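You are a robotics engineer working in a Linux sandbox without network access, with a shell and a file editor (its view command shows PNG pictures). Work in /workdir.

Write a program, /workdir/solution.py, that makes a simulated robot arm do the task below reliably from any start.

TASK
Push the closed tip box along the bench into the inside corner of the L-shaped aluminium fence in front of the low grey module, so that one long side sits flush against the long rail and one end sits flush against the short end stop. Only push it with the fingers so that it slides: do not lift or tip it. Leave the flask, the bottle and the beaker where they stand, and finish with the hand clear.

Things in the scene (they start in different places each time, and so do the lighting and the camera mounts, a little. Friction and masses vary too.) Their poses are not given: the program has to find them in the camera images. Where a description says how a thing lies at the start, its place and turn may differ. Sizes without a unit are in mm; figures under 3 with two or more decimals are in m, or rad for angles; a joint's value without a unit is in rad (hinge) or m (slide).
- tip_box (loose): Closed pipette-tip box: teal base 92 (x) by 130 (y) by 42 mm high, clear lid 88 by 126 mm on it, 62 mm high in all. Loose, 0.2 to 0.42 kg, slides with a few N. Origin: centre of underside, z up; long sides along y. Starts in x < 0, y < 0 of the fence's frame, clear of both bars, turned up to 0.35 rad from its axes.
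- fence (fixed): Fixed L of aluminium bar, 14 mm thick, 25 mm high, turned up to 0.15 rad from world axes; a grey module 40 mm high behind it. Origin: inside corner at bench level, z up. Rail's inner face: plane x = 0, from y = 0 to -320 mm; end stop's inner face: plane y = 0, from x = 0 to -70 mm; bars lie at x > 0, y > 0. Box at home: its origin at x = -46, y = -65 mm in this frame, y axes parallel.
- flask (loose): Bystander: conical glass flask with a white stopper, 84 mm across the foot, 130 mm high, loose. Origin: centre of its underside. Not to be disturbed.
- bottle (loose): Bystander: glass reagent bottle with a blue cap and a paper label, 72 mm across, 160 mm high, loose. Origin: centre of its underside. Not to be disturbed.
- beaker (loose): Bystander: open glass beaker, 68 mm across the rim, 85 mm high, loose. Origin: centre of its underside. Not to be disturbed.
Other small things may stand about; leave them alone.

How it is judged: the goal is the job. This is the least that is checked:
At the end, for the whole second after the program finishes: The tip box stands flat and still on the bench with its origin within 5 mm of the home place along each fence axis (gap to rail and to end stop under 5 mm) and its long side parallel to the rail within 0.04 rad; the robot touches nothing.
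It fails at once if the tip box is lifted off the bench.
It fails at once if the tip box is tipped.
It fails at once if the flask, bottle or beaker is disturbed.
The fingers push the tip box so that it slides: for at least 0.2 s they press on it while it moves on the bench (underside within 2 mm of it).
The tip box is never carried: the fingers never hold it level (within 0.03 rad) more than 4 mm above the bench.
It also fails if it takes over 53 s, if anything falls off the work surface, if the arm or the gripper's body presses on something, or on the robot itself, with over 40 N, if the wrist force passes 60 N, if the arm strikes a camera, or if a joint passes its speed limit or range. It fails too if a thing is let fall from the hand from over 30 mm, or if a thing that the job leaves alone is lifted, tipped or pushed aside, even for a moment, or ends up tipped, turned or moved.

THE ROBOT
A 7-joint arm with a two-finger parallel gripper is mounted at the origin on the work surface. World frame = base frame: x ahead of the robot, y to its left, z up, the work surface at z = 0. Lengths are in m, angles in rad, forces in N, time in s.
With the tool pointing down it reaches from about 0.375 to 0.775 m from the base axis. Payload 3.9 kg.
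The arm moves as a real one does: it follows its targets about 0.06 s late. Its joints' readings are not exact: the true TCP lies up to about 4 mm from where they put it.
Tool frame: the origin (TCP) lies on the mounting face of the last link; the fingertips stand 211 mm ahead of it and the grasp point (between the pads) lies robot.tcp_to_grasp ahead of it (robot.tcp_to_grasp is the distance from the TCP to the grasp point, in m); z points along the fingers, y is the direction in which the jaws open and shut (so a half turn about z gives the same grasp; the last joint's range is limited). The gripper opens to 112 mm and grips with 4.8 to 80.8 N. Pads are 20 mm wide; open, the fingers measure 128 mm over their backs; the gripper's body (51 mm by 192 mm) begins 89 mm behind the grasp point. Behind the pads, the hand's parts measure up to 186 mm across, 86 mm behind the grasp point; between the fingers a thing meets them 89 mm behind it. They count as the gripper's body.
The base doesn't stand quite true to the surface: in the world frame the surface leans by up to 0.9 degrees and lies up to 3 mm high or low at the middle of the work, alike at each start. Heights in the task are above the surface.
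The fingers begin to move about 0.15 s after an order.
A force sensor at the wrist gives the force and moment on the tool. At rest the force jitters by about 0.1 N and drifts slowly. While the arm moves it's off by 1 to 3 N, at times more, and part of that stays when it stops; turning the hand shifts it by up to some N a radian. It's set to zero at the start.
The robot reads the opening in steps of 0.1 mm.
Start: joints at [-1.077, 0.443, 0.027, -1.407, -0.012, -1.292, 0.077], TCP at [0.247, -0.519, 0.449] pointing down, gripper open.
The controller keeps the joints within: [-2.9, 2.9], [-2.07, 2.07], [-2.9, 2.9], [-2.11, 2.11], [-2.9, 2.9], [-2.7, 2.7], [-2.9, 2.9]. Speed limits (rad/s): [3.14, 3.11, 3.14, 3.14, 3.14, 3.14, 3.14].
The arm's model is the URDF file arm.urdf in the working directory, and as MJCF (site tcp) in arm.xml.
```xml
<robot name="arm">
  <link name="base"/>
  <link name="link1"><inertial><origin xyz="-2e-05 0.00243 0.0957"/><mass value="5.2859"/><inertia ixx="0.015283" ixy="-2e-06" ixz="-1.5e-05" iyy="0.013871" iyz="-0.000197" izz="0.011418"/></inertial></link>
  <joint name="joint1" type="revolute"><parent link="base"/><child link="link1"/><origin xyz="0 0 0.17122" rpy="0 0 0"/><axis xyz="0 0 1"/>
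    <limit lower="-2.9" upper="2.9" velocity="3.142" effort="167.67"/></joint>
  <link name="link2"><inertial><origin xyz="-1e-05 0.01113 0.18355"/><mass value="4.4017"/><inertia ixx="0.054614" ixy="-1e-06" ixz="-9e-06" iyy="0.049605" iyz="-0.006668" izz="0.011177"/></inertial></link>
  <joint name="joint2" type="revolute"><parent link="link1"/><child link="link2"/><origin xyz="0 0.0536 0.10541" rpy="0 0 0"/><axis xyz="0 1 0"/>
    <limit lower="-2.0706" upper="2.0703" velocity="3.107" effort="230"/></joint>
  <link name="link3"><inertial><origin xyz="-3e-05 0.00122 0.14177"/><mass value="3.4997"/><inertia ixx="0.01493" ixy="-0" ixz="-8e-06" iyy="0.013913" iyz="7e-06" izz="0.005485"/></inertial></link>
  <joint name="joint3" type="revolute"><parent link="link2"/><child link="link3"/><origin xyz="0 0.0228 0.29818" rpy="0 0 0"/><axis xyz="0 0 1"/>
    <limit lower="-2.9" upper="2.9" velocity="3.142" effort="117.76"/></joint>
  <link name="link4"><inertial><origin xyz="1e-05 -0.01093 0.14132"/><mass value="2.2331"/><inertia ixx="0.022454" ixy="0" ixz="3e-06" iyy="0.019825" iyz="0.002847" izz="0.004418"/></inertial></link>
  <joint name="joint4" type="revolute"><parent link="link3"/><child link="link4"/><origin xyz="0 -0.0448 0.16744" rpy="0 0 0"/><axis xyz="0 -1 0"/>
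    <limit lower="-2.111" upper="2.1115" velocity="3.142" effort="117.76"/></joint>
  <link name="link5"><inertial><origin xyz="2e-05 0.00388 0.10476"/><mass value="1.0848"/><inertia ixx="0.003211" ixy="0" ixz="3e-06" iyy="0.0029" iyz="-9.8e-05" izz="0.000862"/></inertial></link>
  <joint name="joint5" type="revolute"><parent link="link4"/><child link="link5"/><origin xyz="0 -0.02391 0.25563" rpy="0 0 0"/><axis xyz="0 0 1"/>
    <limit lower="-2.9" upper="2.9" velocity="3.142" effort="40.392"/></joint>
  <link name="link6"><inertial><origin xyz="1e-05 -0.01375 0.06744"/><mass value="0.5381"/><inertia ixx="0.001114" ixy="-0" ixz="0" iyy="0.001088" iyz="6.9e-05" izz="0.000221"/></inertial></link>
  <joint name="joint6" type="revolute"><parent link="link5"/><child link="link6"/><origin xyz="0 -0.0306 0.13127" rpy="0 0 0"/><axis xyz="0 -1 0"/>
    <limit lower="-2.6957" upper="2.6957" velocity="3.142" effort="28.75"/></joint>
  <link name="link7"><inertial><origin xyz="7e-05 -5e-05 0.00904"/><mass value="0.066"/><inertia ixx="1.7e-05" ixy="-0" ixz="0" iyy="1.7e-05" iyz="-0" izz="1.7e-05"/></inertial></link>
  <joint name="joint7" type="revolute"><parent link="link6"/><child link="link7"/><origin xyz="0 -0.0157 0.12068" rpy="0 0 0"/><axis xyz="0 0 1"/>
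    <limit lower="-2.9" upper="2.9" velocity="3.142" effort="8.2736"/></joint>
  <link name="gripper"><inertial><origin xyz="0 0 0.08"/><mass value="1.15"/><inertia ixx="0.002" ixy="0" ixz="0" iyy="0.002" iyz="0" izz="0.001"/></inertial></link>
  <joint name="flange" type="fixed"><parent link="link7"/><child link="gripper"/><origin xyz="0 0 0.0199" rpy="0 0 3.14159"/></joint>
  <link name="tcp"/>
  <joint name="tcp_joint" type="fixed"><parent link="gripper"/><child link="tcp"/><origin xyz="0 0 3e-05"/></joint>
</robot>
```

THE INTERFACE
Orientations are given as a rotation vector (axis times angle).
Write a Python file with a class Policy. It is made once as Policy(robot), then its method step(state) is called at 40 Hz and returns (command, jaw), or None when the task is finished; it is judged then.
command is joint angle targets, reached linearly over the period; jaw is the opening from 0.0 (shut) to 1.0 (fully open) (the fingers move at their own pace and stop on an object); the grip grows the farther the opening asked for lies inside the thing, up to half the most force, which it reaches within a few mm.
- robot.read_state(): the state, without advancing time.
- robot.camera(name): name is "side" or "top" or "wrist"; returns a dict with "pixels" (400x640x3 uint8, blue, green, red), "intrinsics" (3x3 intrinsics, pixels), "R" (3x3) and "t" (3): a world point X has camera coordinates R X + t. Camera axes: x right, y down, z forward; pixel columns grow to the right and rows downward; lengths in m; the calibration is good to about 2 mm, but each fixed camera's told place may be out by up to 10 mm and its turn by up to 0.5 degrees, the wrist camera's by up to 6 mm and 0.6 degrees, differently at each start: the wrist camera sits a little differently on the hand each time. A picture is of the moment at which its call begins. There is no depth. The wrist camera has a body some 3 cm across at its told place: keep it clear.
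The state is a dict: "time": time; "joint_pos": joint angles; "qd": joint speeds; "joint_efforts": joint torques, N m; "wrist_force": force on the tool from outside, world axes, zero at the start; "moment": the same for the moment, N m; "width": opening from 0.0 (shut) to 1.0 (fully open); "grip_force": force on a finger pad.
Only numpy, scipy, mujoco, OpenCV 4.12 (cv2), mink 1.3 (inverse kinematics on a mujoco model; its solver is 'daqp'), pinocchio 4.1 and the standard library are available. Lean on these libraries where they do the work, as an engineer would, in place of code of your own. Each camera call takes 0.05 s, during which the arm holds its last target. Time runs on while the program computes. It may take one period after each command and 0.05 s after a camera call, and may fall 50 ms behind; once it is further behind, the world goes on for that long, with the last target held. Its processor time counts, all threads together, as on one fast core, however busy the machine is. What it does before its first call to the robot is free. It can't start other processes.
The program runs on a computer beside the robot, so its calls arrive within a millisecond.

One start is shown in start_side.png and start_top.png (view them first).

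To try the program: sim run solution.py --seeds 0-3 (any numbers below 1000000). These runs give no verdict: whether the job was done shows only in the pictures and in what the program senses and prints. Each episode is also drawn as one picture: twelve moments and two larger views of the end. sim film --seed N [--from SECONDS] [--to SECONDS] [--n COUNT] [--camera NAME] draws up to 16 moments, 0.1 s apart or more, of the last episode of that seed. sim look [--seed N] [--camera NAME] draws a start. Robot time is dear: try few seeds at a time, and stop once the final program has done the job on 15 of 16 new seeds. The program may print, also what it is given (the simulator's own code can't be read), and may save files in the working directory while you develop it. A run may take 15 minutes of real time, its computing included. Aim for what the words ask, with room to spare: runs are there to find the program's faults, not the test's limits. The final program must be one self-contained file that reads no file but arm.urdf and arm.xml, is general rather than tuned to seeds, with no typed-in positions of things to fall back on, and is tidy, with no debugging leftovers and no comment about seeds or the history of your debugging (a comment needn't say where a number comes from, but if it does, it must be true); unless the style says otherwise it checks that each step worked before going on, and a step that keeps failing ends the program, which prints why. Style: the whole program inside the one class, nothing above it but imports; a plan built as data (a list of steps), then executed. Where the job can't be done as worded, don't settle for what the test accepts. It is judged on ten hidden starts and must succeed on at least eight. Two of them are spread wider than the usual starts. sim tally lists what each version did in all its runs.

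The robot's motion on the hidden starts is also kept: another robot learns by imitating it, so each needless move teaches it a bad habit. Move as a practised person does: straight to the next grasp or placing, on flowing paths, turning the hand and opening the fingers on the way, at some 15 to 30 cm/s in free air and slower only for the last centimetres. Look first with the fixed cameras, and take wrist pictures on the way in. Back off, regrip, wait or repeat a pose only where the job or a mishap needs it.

View /workdir/start_side.png

View /workdir/start_top.png

```bash
cd /workdir; ls -la; cat arm.xml; sim --help; nproc
```

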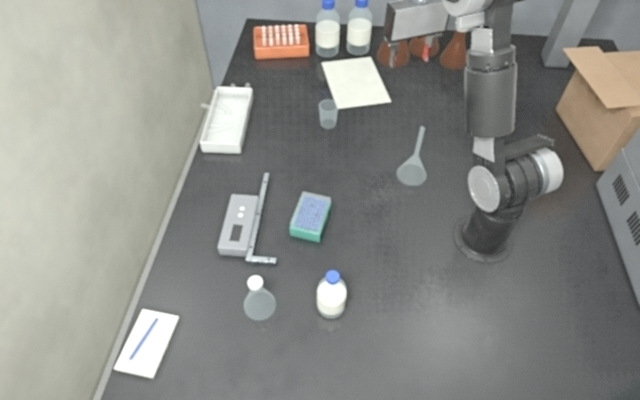

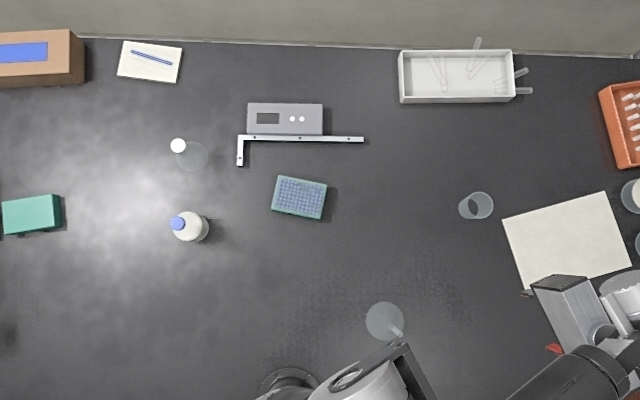

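```text
total 604
drwxr-xr-x  3 agent agent   4096 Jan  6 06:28 .
drwxr-xr-x 23 root  root    4096 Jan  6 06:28 ..
-rw-r--r--  1 agent agent   3466 Jan  1  1970 arm.urdf
-rw-r--r--  1 agent agent   2404 Jan  1  1970 arm.xml
drwxr-xr-x  2 agent agent   4096 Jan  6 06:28 pics
-rw-r--r--  1 agent agent 293739 Jan  1  1970 start_side.png
-rw-r--r--  1 agent agent 301725 Jan  1  1970 start_top.png
<mujoco model="arm">
  <compiler angle="radian" eulerseq="XYZ"/>
  <worldbody>
    <body name="link1" pos="0 0 0.17122" euler="0 0 0">
      <joint name="joint1" axis="0 0 1" range="-2.9 2.9" armature="4.43"/>
      <inertial pos="-2e-05 0.00243 0.0957" mass="5.2859" fullinertia="0.015283 0.013871 0.011418 -2e-06 -1.5e-05 -0.000197"/>
      <body name="link2" pos="0 0.0536 0.10541" euler="0 0 0">
        <joint name="joint2" axis="0 1 0" range="-2.0706 2.0703" armature="7.36"/>
        <inertial pos="-1e-05 0.01113 0.18355" mass="4.4017" fullinertia="0.054614 0.049605 0.011177 -1e-06 -9e-06 -0.006668"/>
        <body name="link3" pos="0 0.0228 0.29818" euler="0 0 0">
          <joint name="joint3" axis="0 0 1" range="-2.9 2.9" armature="2.54"/>
          <inertial pos="-3e-05 0.00122 0.14177" mass="3.4997" fullinertia="0.01493 0.013913 0.005485 -0 -8e-06 7e-06"/>
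          <body name="link4" pos="0 -0.0448 0.16744" euler="0 0 0">
            <joint name="joint4" axis="0 -1 0" range="-2.111 2.1115" armature="1.55"/>
            <inertial pos="1e-05 -0.01093 0.14132" mass="2.2331" fullinertia="0.022454 0.019825 0.004418 0 3e-06 0.002847"/>
            <body name="link5" pos="0 -0.02391 0.25563" euler="0 0 0">
              <joint name="joint5" axis="0 0 1" range="-2.9 2.9" armature="0.265"/>
              <inertial pos="2e-05 0.00388 0.10476" mass="1.0848" fullinertia="0.003211 0.0029 0.000862 0 3e-06 -9.8e-05"/>
              <body name="link6" pos="0 -0.0306 0.13127" euler="0 0 0">
                <joint name="joint6" axis="0 -1 0" range="-2.6957 2.6957" armature="0.163"/>
                <inertial pos="1e-05 -0.01375 0.06744" mass="0.5381" fullinertia="0.001114 0.001088 0.000221 -0 0 6.9e-05"/>
                <body name="link7" pos="0 -0.0157 0.12068" euler="0 0 0">
                  <joint name="joint7" axis="0 0 1" range="-2.9 2.9" armature="0.0205"/>
                  <inertial pos="7e-05 -5e-05 0.00904" mass="0.066" fullinertia="1.7e-05 1.7e-05 1.7e-05 -0 0 -0"/>
                  <body name="gripper" pos="0 0 0.0199" euler="0 0 3.14159">
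                    <inertial pos="0 0 0.080" mass="1.15" diaginertia="0.002 0.002 0.001"/>
                    <site name="tcp" pos="0 0 3e-05"/>
                  </body>
                </body>
              </body>
            </body>
          </body>
        </body>
      </body>
    </body>
  </worldbody>
</mujoco>usage: sim [-h] {run,look,film,tally} ...

positional arguments:
  {run,look,film,tally}

options:
  -h, --help            show this help message and exit
4
```

```bash
cd /workdir; for c in run look film tally; do sim $c --help; done; for s in 1 2 3 4 5 6; do sim look --seed $s --camera top; done; sim look --seed 1 --camera wrist; ls pics; which python python3; python3 -c "import cv2, mujoco, mink, scipy; print(scipy.__version__, mujoco.__version__)"
```

```text
usage: sim run [-h] [--seeds SEEDS] [--film] program

positional arguments:
  program

options:
  -h, --help     show this help message and exit
  --seeds SEEDS
  --film
usage: sim look [-h] [--seed SEED] [--camera CAMERA]

options:
  -h, --help       show this help message and exit
  --seed SEED
  --camera CAMERA
usage: sim film [-h] [--seed SEED] [--from START] [--to STOP] [--n N]
                [--camera CAMERA]

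options:
  -h, --help       show this help message and exit
  --seed SEED
  --from START
  --to STOP
  --n N
  --camera CAMERA
usage: sim tally [-h] [program]

positional arguments:
  program

options:
  -h, --help  show this help message and exit
picture: /workdir/pics/look_1.png
picture: /workdir/pics/look_2.png
picture: /workdir/pics/look_3.png
picture: /workdir/pics/look_4.png
picture: /workdir/pics/look_5.png
picture: /workdir/pics/look_6.png
picture: /workdir/pics/look_7.png
look_1.png
look_2.png
look_3.png
look_4.png
look_5.png
look_6.png
look_7.png
/bin/python
/bin/python3
1.16.1 3.10.0
```

```bash
cd /workdir; python -c "
import cv2,numpy as np
I=[cv2.imread(f'pics/look_{i}.png') for i in range(1,8)]
print([i.shape for i in I])
cv2.imwrite('m.png',np.vstack([np.hstack(I[0:2]),np.hstack(I[2:4]),np.hstack(I[4:6])]))"
```

View /workdir/m.png

View /workdir/pics/look_7.png

```text
[(400, 640, 3), (400, 640, 3), (400, 640, 3), (400, 640, 3), (400, 640, 3), (400, 640, 3), (400, 640, 3)]
```

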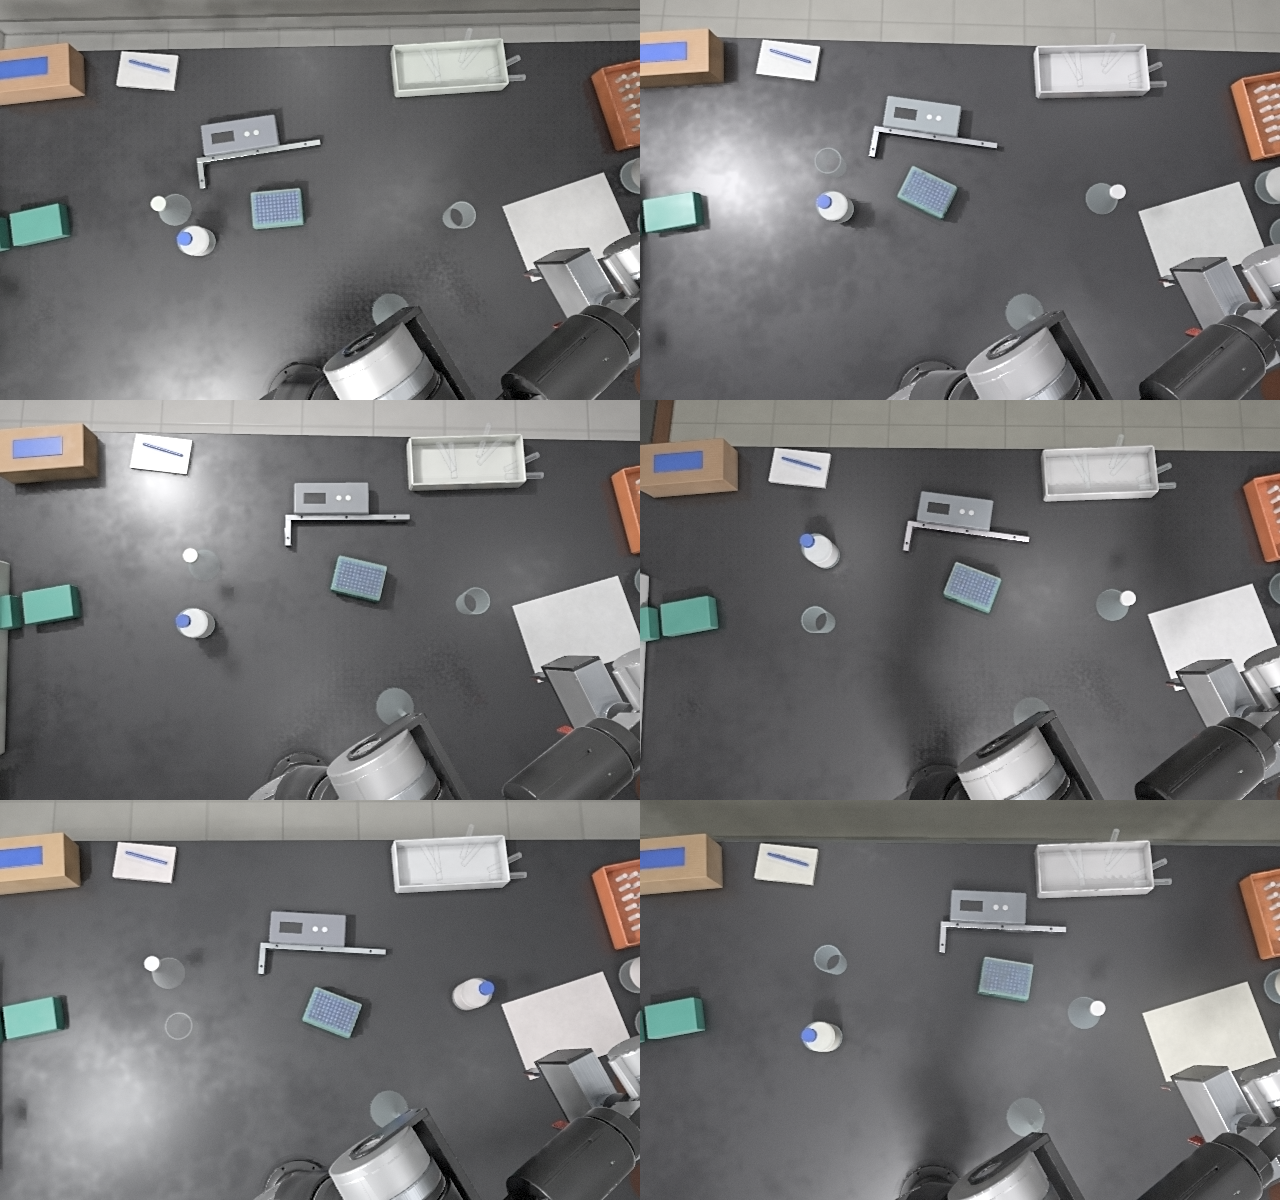

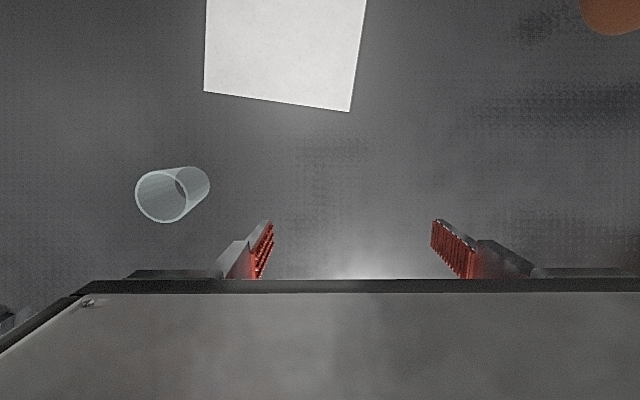

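```bash
cd /workdir; mkdir -p data; cat > probe.py <<'E'
import numpy as np, pickle, glob
class Policy:
    def __init__(s, robot):
        s.r=robot
    def step(s, st):
        d={n:s.r.camera(n) for n in ('top','side','wrist')}
        d['state']=st
        k=len(glob.glob('/workdir/data/s_*.pkl'))
        pickle.dump(d,open(f'/workdir/data/s_{k}.pkl','wb'))
        if k==0:
            print(st, s.r.tcp_to_grasp, [a for a in dir(s.r) if a[0]!='_'])
        for n in ('top','side','wrist'):
            c=d[n]; R=np.array(c['R']); print(n, np.round(-R.T@c['t'],4), np.round(R,3).tolist() if k==0 else '', np.round(c['intrinsics'],1).tolist() if k==0 else '')
        return None
E
time sim run probe.py --seeds 0-11; ls data
```

```text
seed 0: ran (1.45 s)
  peaks (forces smoothed over 0.04 s; joint_speed as a share of its limit): {'wrist_N': 0.02, 'joint_speed': 0.0}
  printed:
    top [ 0.3358 -0.0573  1.164 ]  
    side [0.4088 0.8534 1.105 ]  
    wrist [ 0.299  -0.5714  0.4299]  
seed 1: ran (1.45 s)
  peaks (forces smoothed over 0.04 s; joint_speed as a share of its limit): {'wrist_N': 0.02, 'joint_speed': 0.0}
  printed:
    top [ 0.3131 -0.0451  1.1815]  
    side [0.4084 0.8675 1.1198]  
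    wrist [ 0.299  -0.5714  0.4299]  
seed 2: ran (1.45 s)
  peaks (forces smoothed over 0.04 s; joint_speed as a share of its limit): {'wrist_N': 0.02, 'joint_speed': 0.0}
  printed:
    top [ 0.3279 -0.0299  1.1913]  
    side [0.4055 0.8741 1.1422]  
    wrist [ 0.299  -0.5714  0.4299]  
seed 3: ran (1.45 s)
  peaks (forces smoothed over 0.04 s; joint_speed as a share of its limit): {'wrist_N': 0.02, 'joint_speed': 0.0}
  printed:
    {'time': 0.0, 'joint_pos': array([-1.07709536,  0.44353141,  0.0274878 , -1.40802365, -0.01209516,
           -1.29158856,  0.07700221]), 'qd': array([ 3.25850020e-05,  6.77284718e-04, -2.45999639e-04,  1.14960383e-04,
            1.14305679e-04, -1.00816065e-03, -5.64679520e-06]), 'joint_efforts': array([-6.78485680e-02, -4.14072314e+01, -1.58065712e+00,  1.28668987e+01,
           -7.02998611e-01, -2.05661392e-02,  5.11136646e-02]), 'wrist_force': array([0., 0., 0.]), 'moment': array([-0.0013939 , -0.00193778, -0.0029632 ]), 'grip_force': 0.0, 'width': 0.9994290811775199} 0.1993 ['IKError', 'camera', 'read_state', 'tcp_to_grasp']
    top [ 0.3405 -0.0465  1.1917] [[0.023, -1.0, 0.005], [-0.992, -0.024, -0.128], [0.128, -0.002, -0.992]] [[444.9, 0.0, 323.3], [0.0, 444.9, 195.4], [0.0, 0.0, 1.0]]
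    side [0.3883 0.8811 1.1071] [[-0.994, -0.107, -0.004], [-0.077, 0.734, -0.675], [0.075, -0.671, -0.738]] [[464.1, 0.0, 315.4], [0.0, 464.1, 202.5], [0.0, 0.0, 1.0]]
    wrist [ 0.299  -0.5714  0.4299] [[-0.903, -0.43, 0.001], [-0.418, 0.879, 0.229], [-0.099, 0.206, -0.973]] [[281.5, 0.0, 323.7], [0.0, 281.5, 194.3], [0.0, 0.0, 1.0]]
seed 4: ran (1.45 s)
  peaks (forces smoothed over 0.04 s; joint_speed as a share of its limit): {'wrist_N': 0.02, 'joint_speed': 0.0}
  printed:
    top [ 0.315  -0.0588  1.1833]  
    side [0.4237 0.8391 1.1349]  
    wrist [ 0.299  -0.5714  0.4299]  
seed 5: ran (1.45 s)
  peaks (forces smoothed over 0.04 s; joint_speed as a share of its limit): {'wrist_N': 0.02, 'joint_speed': 0.0}
  printed:
    top [ 0.3252 -0.0346  1.172 ]  
    side [0.3891 0.8638 1.1273]  
    wrist [ 0.299  -0.5714  0.4299]  
seed 6: ran (1.45 s)
  peaks (forces smoothed over 0.04 s; joint_speed as a share of its limit): {'wrist_N': 0.02, 'joint_speed': 0.0}
  printed:
    top [ 0.3506 -0.0596  1.1778]  
    side [0.4072 0.8579 1.1214]  
    wrist [ 0.299  -0.5714  0.4299]  
seed 7: ran (1.45 s)
  peaks (forces smoothed over 0.04 s; joint_speed as a share of its limit): {'wrist_N': 0.02, 'joint_speed': 0.0}
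  printed:
    top [ 0.3091 -0.0568  1.1666]  
    side [0.3892 0.8516 1.1277]  
    wrist [ 0.299  -0.5714  0.4299]  
seed 8: ran (1.45 s)
  peaks (forces smoothed over 0.04 s; joint_speed as a share of its limit): {'wrist_N': 0.02, 'joint_speed': 0.0}
  printed:
    top [ 0.3471 -0.0398  1.181 ]  
    side [0.4219 0.8533 1.1466]  
    wrist [ 0.299  -0.5714  0.4299]  
seed 9: ran (1.45 s)
  peaks (forces smoothed over 0.04 s; joint_speed as a share of its limit): {'wrist_N': 0.02, 'joint_speed': 0.0}
  printed:
    top [ 0.328  -0.0448  1.1883]  
    side [0.421  0.8714 1.1263]  
    wrist [ 0.299  -0.5714  0.4299]  
seed 10: ran (1.45 s)
  peaks (forces smoothed over 0.04 s; joint_speed as a share of its limit): {'wrist_N': 0.02, 'joint_speed': 0.0}
  printed:
    top [ 0.3522 -0.0584  1.1931]  
    side [0.4251 0.8761 1.1466]  
    wrist [ 0.299  -0.5714  0.4299]  
seed 11: ran (1.45 s)
  peaks (forces smoothed over 0.04 s; joint_speed as a share of its limit): {'wrist_N': 0.02, 'joint_speed': 0.0}
  printed:
    top [ 0.3198 -0.0545  1.1939]  
    side [0.4165 0.8514 1.152 ]  
    wrist [ 0.299  -0.5714  0.4299]  
12 run
s_0.pkl
s_1.pkl
s_10.pkl
s_11.pkl
s_2.pkl
s_3.pkl
s_4.pkl
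s_5.pkl
s_6.pkl
s_7.pkl
s_8.pkl
s_9.pkl

real	0m21.050s
user	0m0.039s
sys	0m0.008s
```

```bash
cd /workdir; cat > rect.py <<'E'
import pickle,cv2,numpy as np
def rect(c,z,x0=0.3,x1=0.9,y0=-0.45,y1=0.45,res=0.002):
    K,R,t=[np.array(c[k]) for k in('intrinsics','R','t')]
    A=np.array([[0,-res,x1],[-res,0,y1],[0,0,1]])
    H=K@np.c_[R[:,0],R[:,1],R[:,2]*z+t]@A
    return cv2.warpPerspective(c['pixels'],H,(int((y1-y0)/res),int((x1-x0)/res)),flags=cv2.INTER_CUBIC|cv2.WARP_INVERSE_MAP)
if __name__=='__main__':
    D=[pickle.load(open(f'data/s_{k}.pkl','rb')) for k in range(12)]
    I=[rect(d['top'],0.025) for d in D]
    cv2.imwrite('m.png',np.vstack([np.hstack(I[i:i+3]) for i in range(0,12,3)]))
    I=[rect(d['side'],0.025) for d in D]
    cv2.imwrite('m2.png',np.vstack([np.hstack(I[i:i+3]) for i in range(0,12,3)]))
    cv2.imwrite('m3.png',np.vstack([np.hstack([rect(d[n],0.025,0.42,0.82,-0.25,0.25,0.0007) for n in('top','side')]) for d in D[:2]]))
E
python rect.py
```

View /workdir/m.png

View /workdir/m2.png

View /workdir/m3.png

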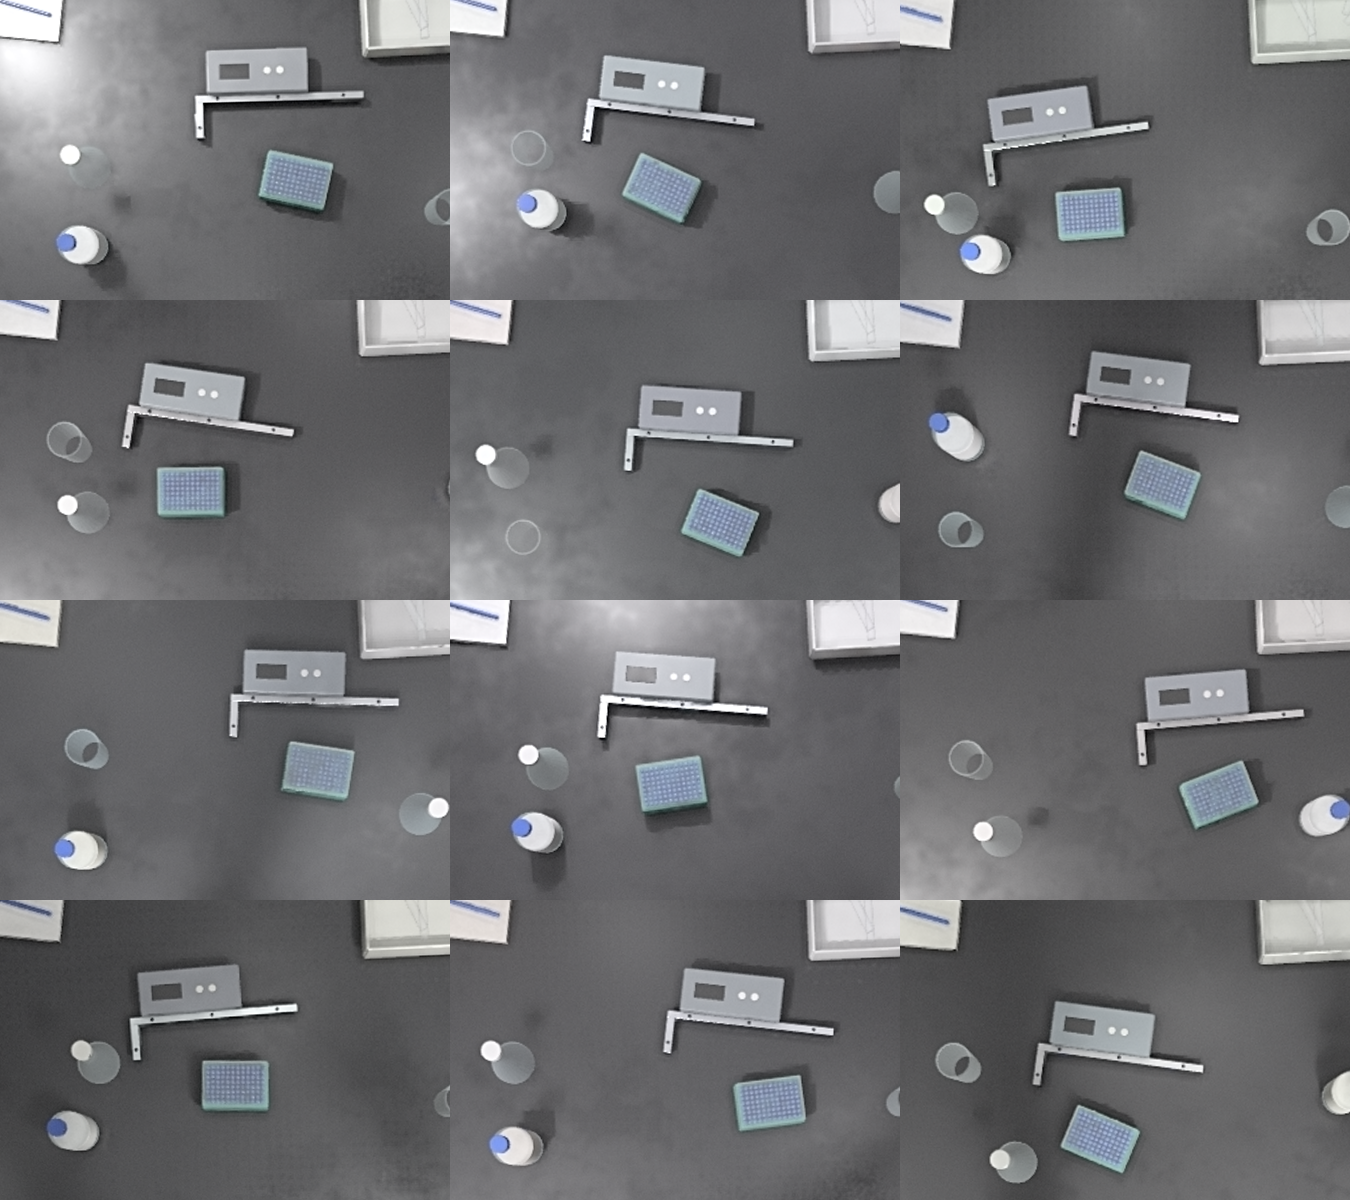

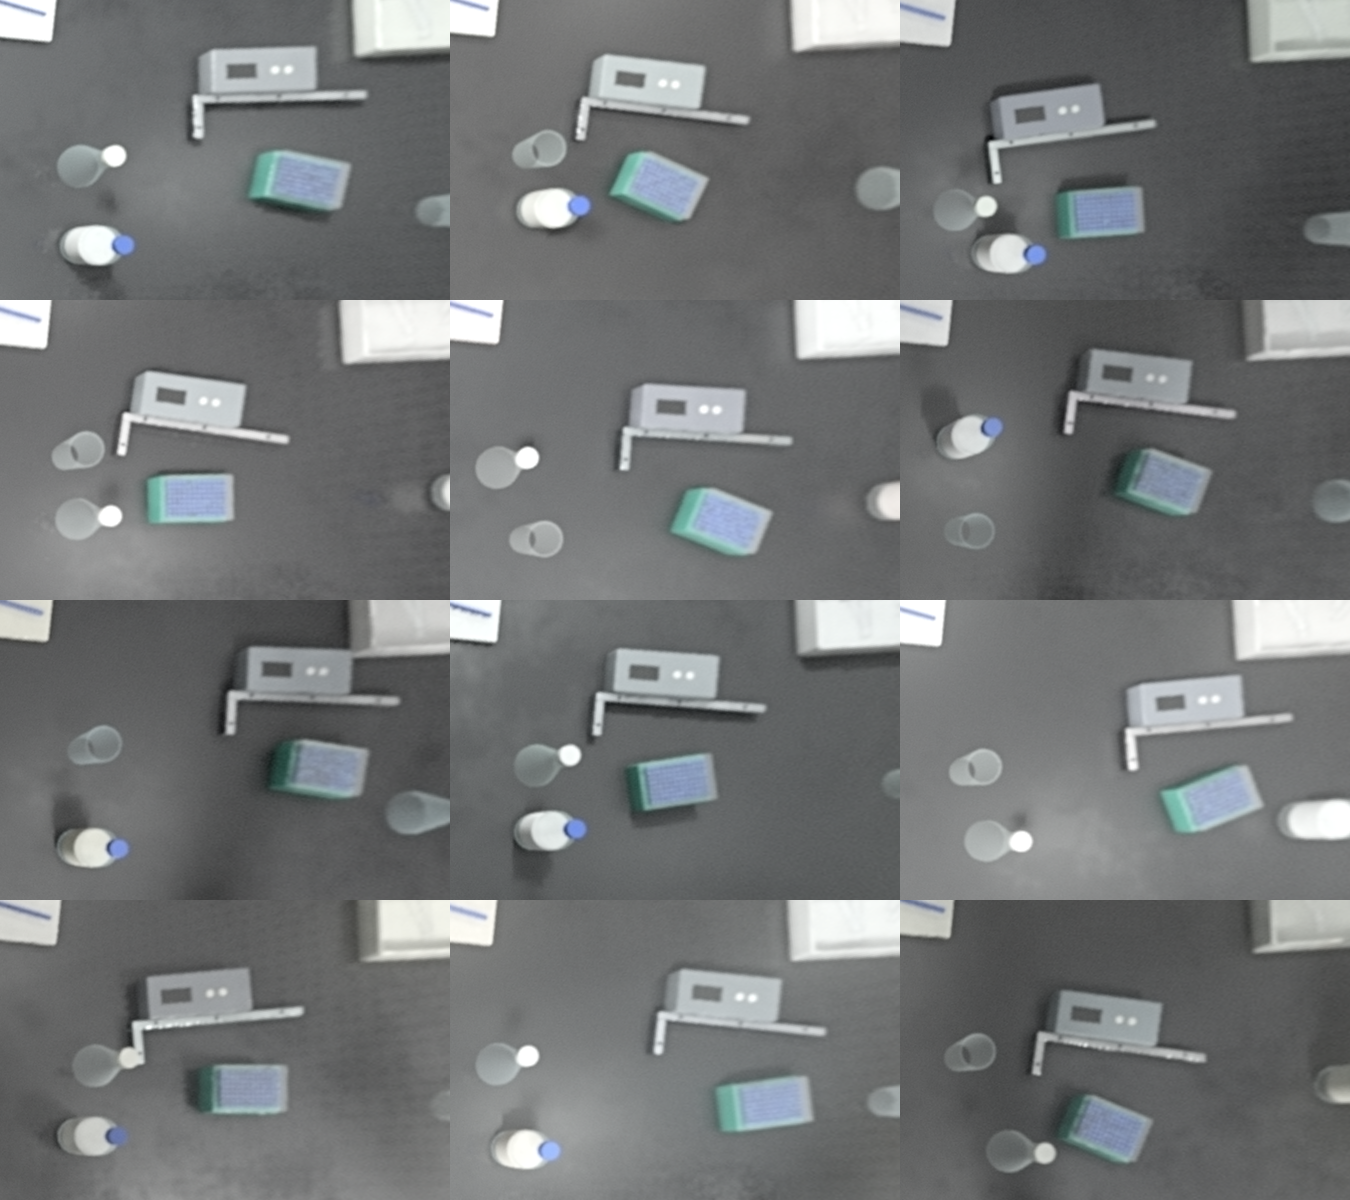

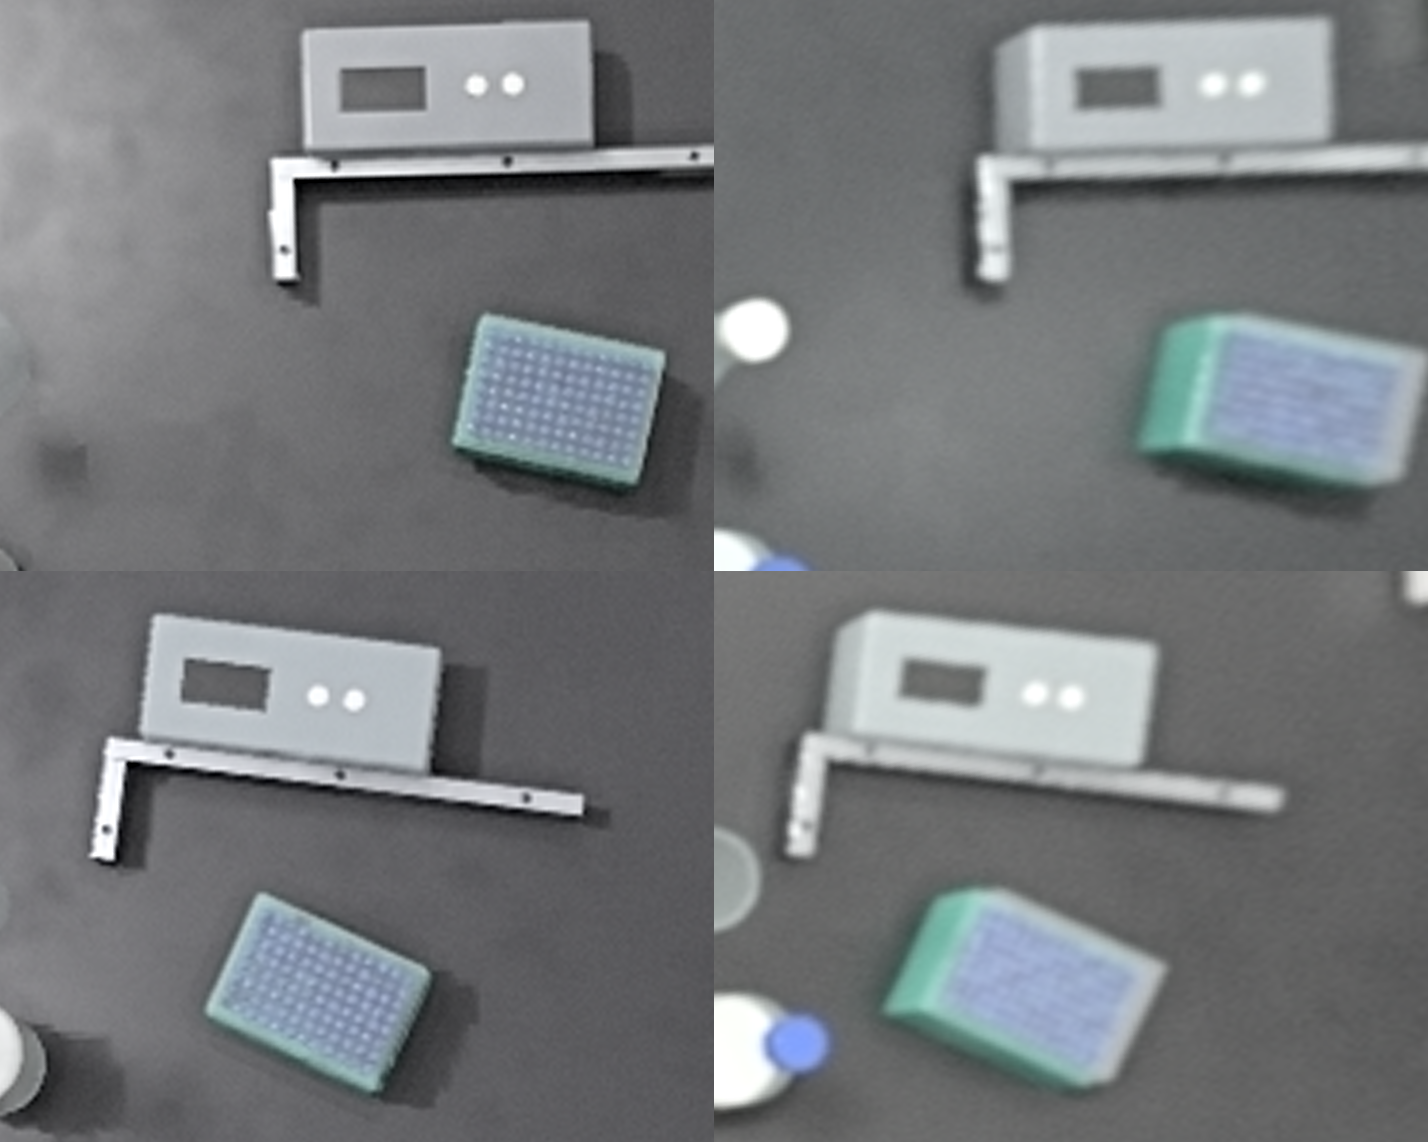

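```bash
cd /workdir; cat > t.py <<'E'
import pickle,cv2,numpy as np,mujoco
D=[pickle.load(open(f'data/s_{k}.pkl','rb')) for k in range(12)]
m=mujoco.MjModel.from_xml_path('arm.xml');d=mujoco.MjData(m)
d.qpos[:]=D[0]['state']['joint_pos'];mujoco.mj_kinematics(m,d)
p=d.site_xpos[0];Rt=d.site_xmat[0].reshape(3,3);print(p,Rt)
c=D[0]['wrist'];R=c['R'];t=c['t'];K=c['intrinsics']
print('cam in tool',Rt.T@(-R.T@t-p),'\n',R@Rt)
out=[]
for e in D[:6]:
    c=e['wrist'];K=c['intrinsics'];print(K[0,0],K[:2,2])
    im=cv2.resize(c['pixels'][200:300,200:560],None,fx=4,fy=4,interpolation=cv2.INTER_CUBIC)
    for sy in(-1,1):
      for sx in(-1,1):
       for z in (0.211,0.19):
        u=K@(c['R']@(p+Rt@[sx*.01,sy*.056,z])+c['t']);u=u[:2]/u[2]
        cv2.circle(im,tuple(np.int32((u-[200,200]+.5)*4)),3,(0,255,0),-1)
    out.append(im)
cv2.imwrite('m.png',np.vstack(out[:4]))
cv2.imwrite('m2.png',np.hstack([cv2.resize(D[0]['side']['pixels'][0:100,360:500],None,fx=6,fy=6,interpolation=cv2.INTER_CUBIC),cv2.resize(D[0]['top']['pixels'][260:360,490:630],None,fx=6,fy=6,interpolation=cv2.INTER_CUBIC)]))
E
python t.py
```

View /workdir/m.png

View /workdir/m2.png

```text
[ 0.24742568 -0.5189687   0.44862702] [[ 4.30349574e-01 -9.02662147e-01 -5.40593340e-04]
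 [-9.02661233e-01 -4.30349909e-01  1.28622156e-03]
 [-1.39366781e-03 -6.55522493e-05 -9.99999027e-01]]
cam in tool [ 0.06956005 -0.02395381  0.01860534] 
 [[-5.61091113e-04  9.99999370e-01 -9.72255072e-04]
 [-9.73785784e-01 -7.67537742e-04 -2.27465729e-01]
 [-2.27466332e-01  8.19139168e-04  9.73785601e-01]]
281.4738011059542 [323.69733454 194.30887841]
281.4738011059542 [323.69733454 194.30887841]
281.4738011059542 [323.69733454 194.30887841]
281.4738011059542 [323.69733454 194.30887841]
281.4738011059542 [323.69733454 194.30887841]
281.4738011059542 [323.69733454 194.30887841]
```

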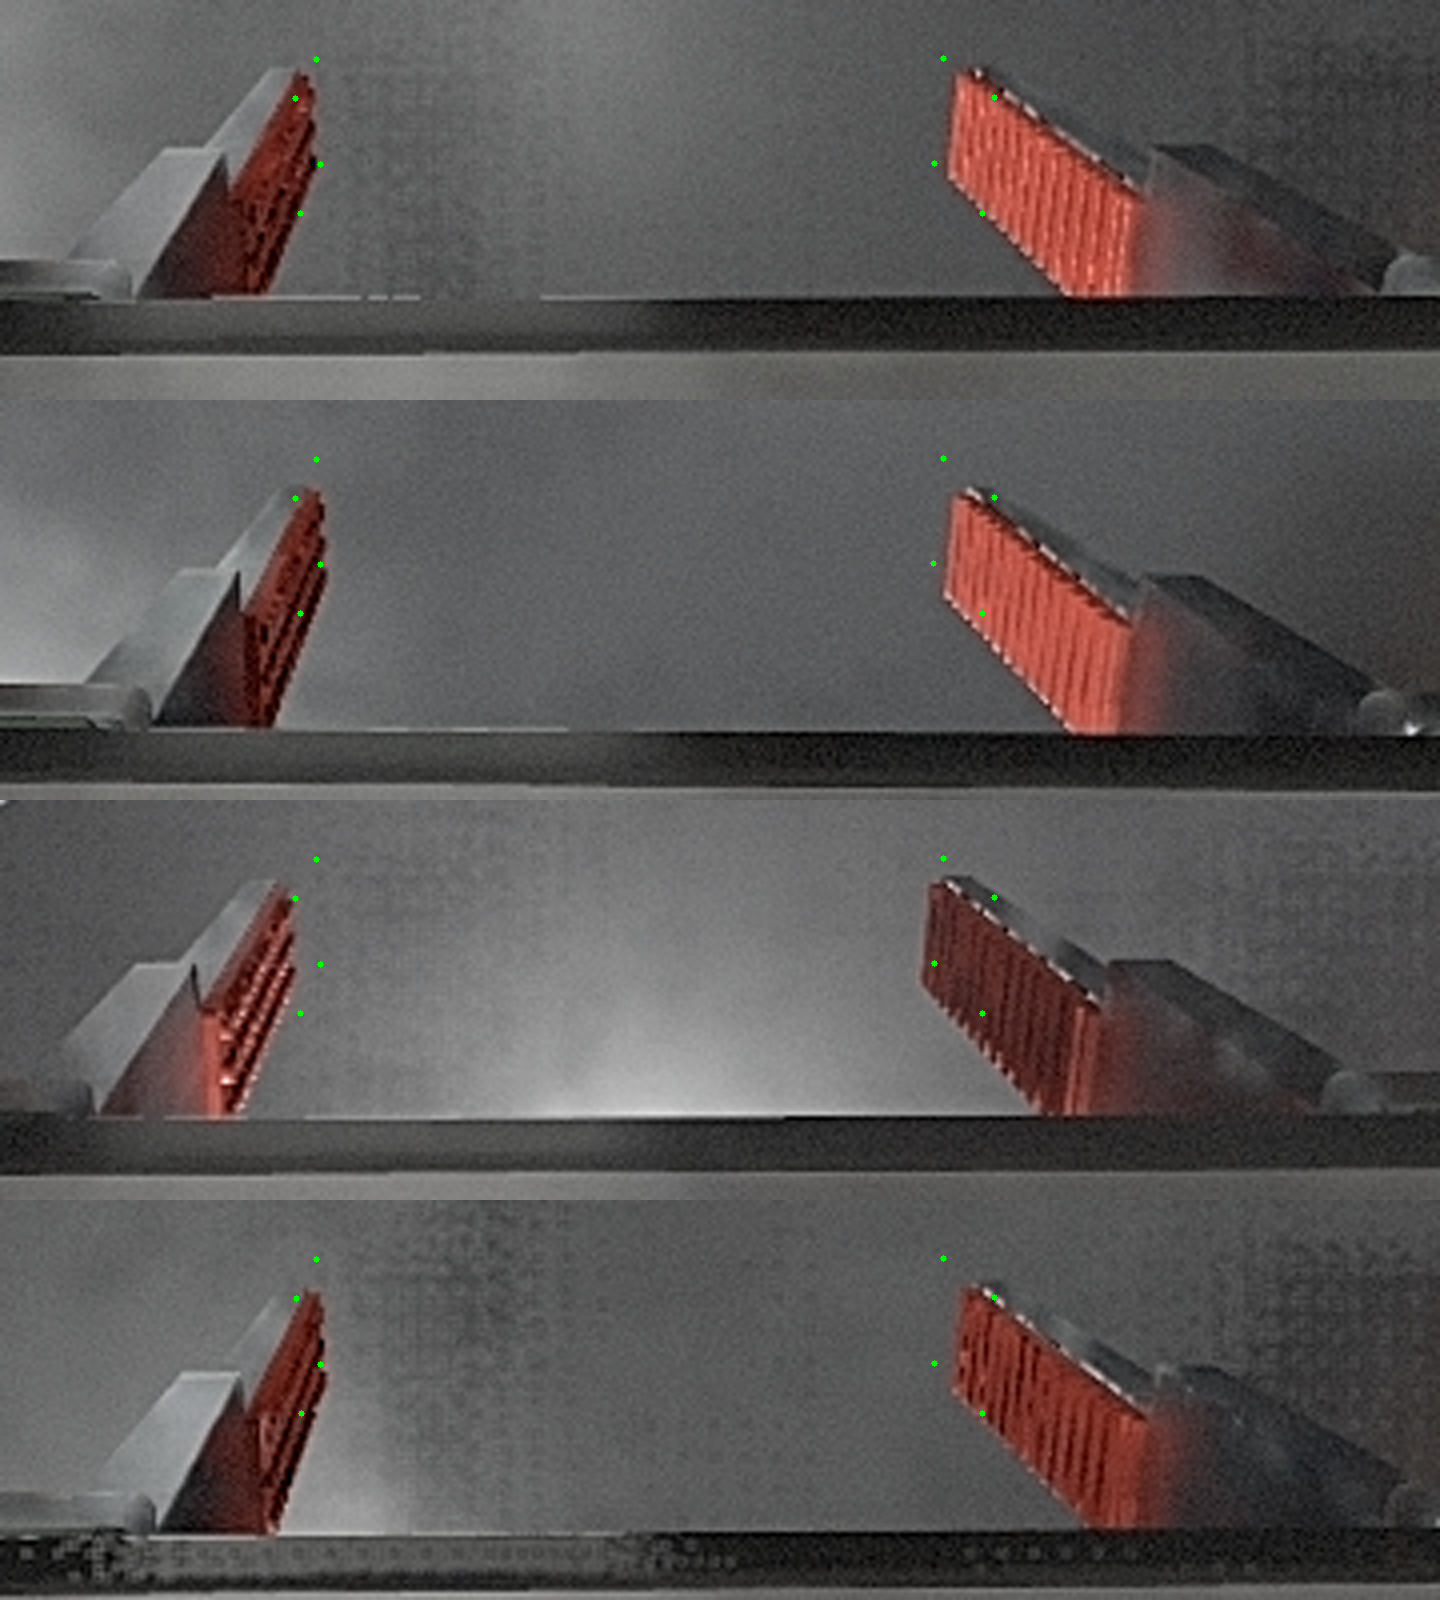

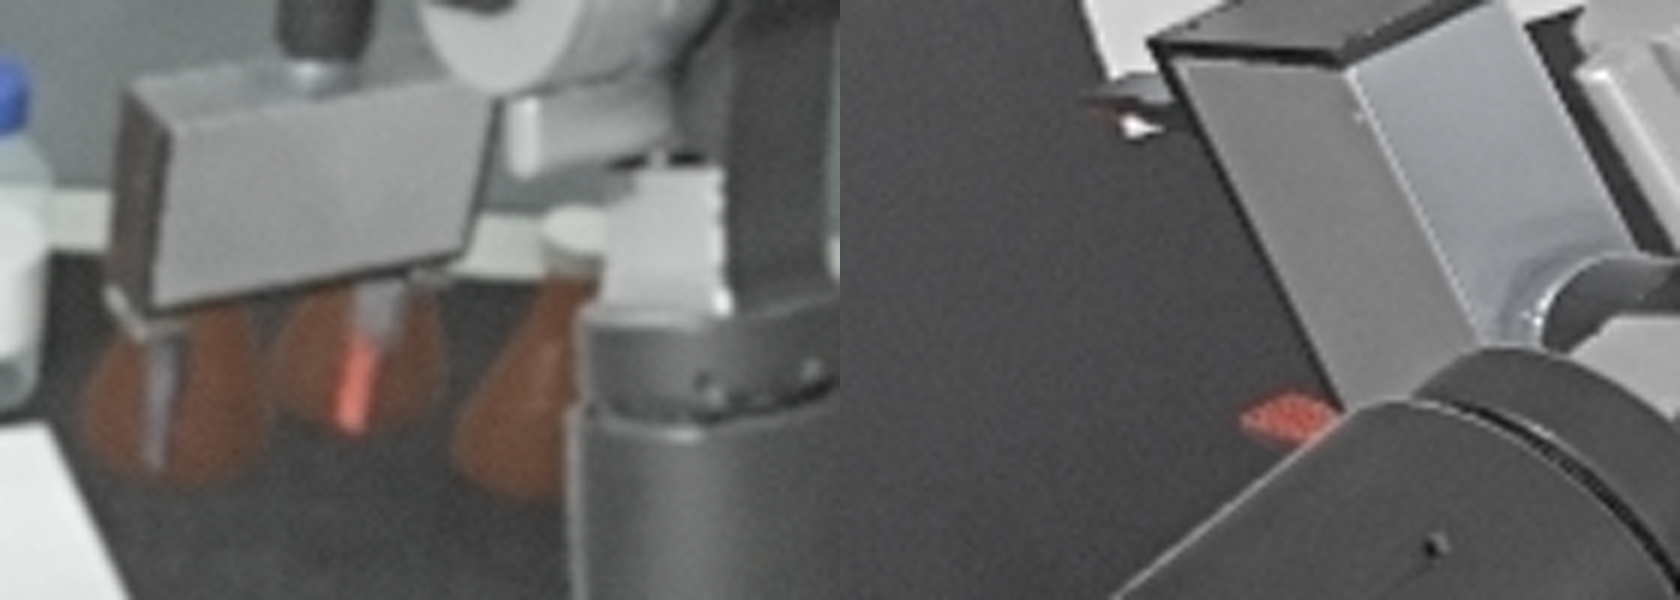

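```bash
cd /workdir; cat > t.py <<'E'
import numpy as np,mujoco
from scipy.optimize import minimize
m=mujoco.MjModel.from_xml_path('arm.xml');d=mujoco.MjData(m)
def fk(q):
    d.qpos[:]=q;mujoco.mj_kinematics(m,d);return d.site_xpos[0].copy(),d.site_xmat[0].reshape(3,3).copy()
for z in(0.225,0.3):
  for q3 in np.arange(-1.2,1.21,0.3):
    def con(x):
        p,R=fk([x[0],x[1],q3,-2.07,x[2],x[3],0]);return [p[1],p[2]-z,R[0,2],R[1,2]]
    from scipy.optimize import least_squares
    r=least_squares(con,[-q3,0.3,0,-0.8]);x=r.x
    print(z,round(q3,2),x.round(2),fk([x[0],x[1],q3,-2.07,x[2],x[3],0])[0].round(3),d.xpos[4].round(2),round(r.cost,8))
E
python t.py; python -c "
import mink,inspect
print(inspect.signature(mink.solve_ik),inspect.signature(mink.FrameTask),inspect.signature(mink.ConfigurationLimit),inspect.signature(mink.PostureTask))"
```

```text
0.225 -1.2 [ 0.83  1.05  1.23 -1.03] [ 0.339 -0.     0.225] [0.21 0.32 0.55] 0.0
0.225 -0.9 [ 0.73  0.78  0.92 -0.76] [0.353 0.    0.225] [0.19 0.24 0.63] 0.0
0.225 -0.6 [ 0.55  0.62  0.59 -0.63] [ 0.376 -0.     0.225] [0.19 0.16 0.67] 0.0
0.225 -0.3 [ 0.33  0.53  0.27 -0.58] [0.404 0.    0.225] [0.2  0.1  0.69] 0.0
0.225 0.0 [ 0.09  0.49 -0.   -0.58] [0.433 0.    0.225] [0.21 0.05 0.69] 0.0
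0.225 0.3 [-0.15  0.48 -0.24 -0.62] [0.461 0.    0.225] [ 0.23 -0.    0.68] 0.0
0.225 0.6 [-0.38  0.51 -0.45 -0.69] [0.487 0.    0.225] [ 0.25 -0.06  0.67] 0.0
0.225 0.9 [-0.6   0.58 -0.65 -0.8 ] [0.509 0.    0.225] [ 0.26 -0.12  0.65] 0.0
0.225 1.2 [-0.79  0.72 -0.84 -0.96] [0.526 0.    0.225] [ 0.28 -0.2   0.6 ] 0.0
0.3 -1.2 [ 0.94  0.75  0.89 -0.97] [0.321 0.    0.3  ] [0.12 0.27 0.64] 0.0
0.3 -0.9 [ 0.82  0.52  0.57 -0.81] [ 0.34 -0.    0.3 ] [0.1  0.18 0.7 ] 0.0
0.3 -0.6 [ 0.6   0.4   0.32 -0.76] [ 0.362 -0.     0.3  ] [0.11 0.12 0.72] 0.0
0.3 -0.3 [ 0.35  0.34  0.14 -0.75] [0.386 0.    0.3  ] [0.12 0.08 0.72] 0.0
0.3 0.0 [ 0.09  0.31  0.   -0.76] [ 0.411 -0.     0.3  ] [0.14 0.04 0.72] 0.0
0.3 0.3 [-0.16  0.3  -0.13 -0.78] [0.435 0.    0.3  ] [0.16 0.01 0.72] 0.0
0.3 0.6 [-0.4   0.32 -0.25 -0.82] [ 0.459 -0.     0.3  ] [ 0.17 -0.03  0.71] 0.0
0.3 0.9 [-0.62  0.37 -0.38 -0.87] [0.481 0.    0.3  ] [ 0.19 -0.08  0.7 ] 0.0
0.3 1.2 [-0.82  0.47 -0.55 -0.96] [0.499 0.    0.3  ] [ 0.21 -0.14  0.67] 0.0
(configuration: mink.configuration.Configuration, tasks: Sequence[mink.tasks.task.BaseTask], dt: float, solver: str, damping: float = 1e-12, safety_break: bool = False, limits: Optional[Sequence[mink.limits.limit.Limit]] = None, constraints: Optional[Sequence[mink.tasks.task.Task]] = None, **kwargs) -> numpy.ndarray (frame_name: 'str | int', frame_type: 'str', position_cost: 'npt.ArrayLike', orientation_cost: 'npt.ArrayLike', gain: 'float' = 1.0, lm_damping: 'float' = 0.0) (model: mujoco._structs.MjModel, gain: float = 0.95, min_distance_from_limits: float = 0.0) (model: 'mujoco.MjModel', cost: 'npt.ArrayLike', gain: 'float' = 1.0, lm_damping: 'float' = 0.0)
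```

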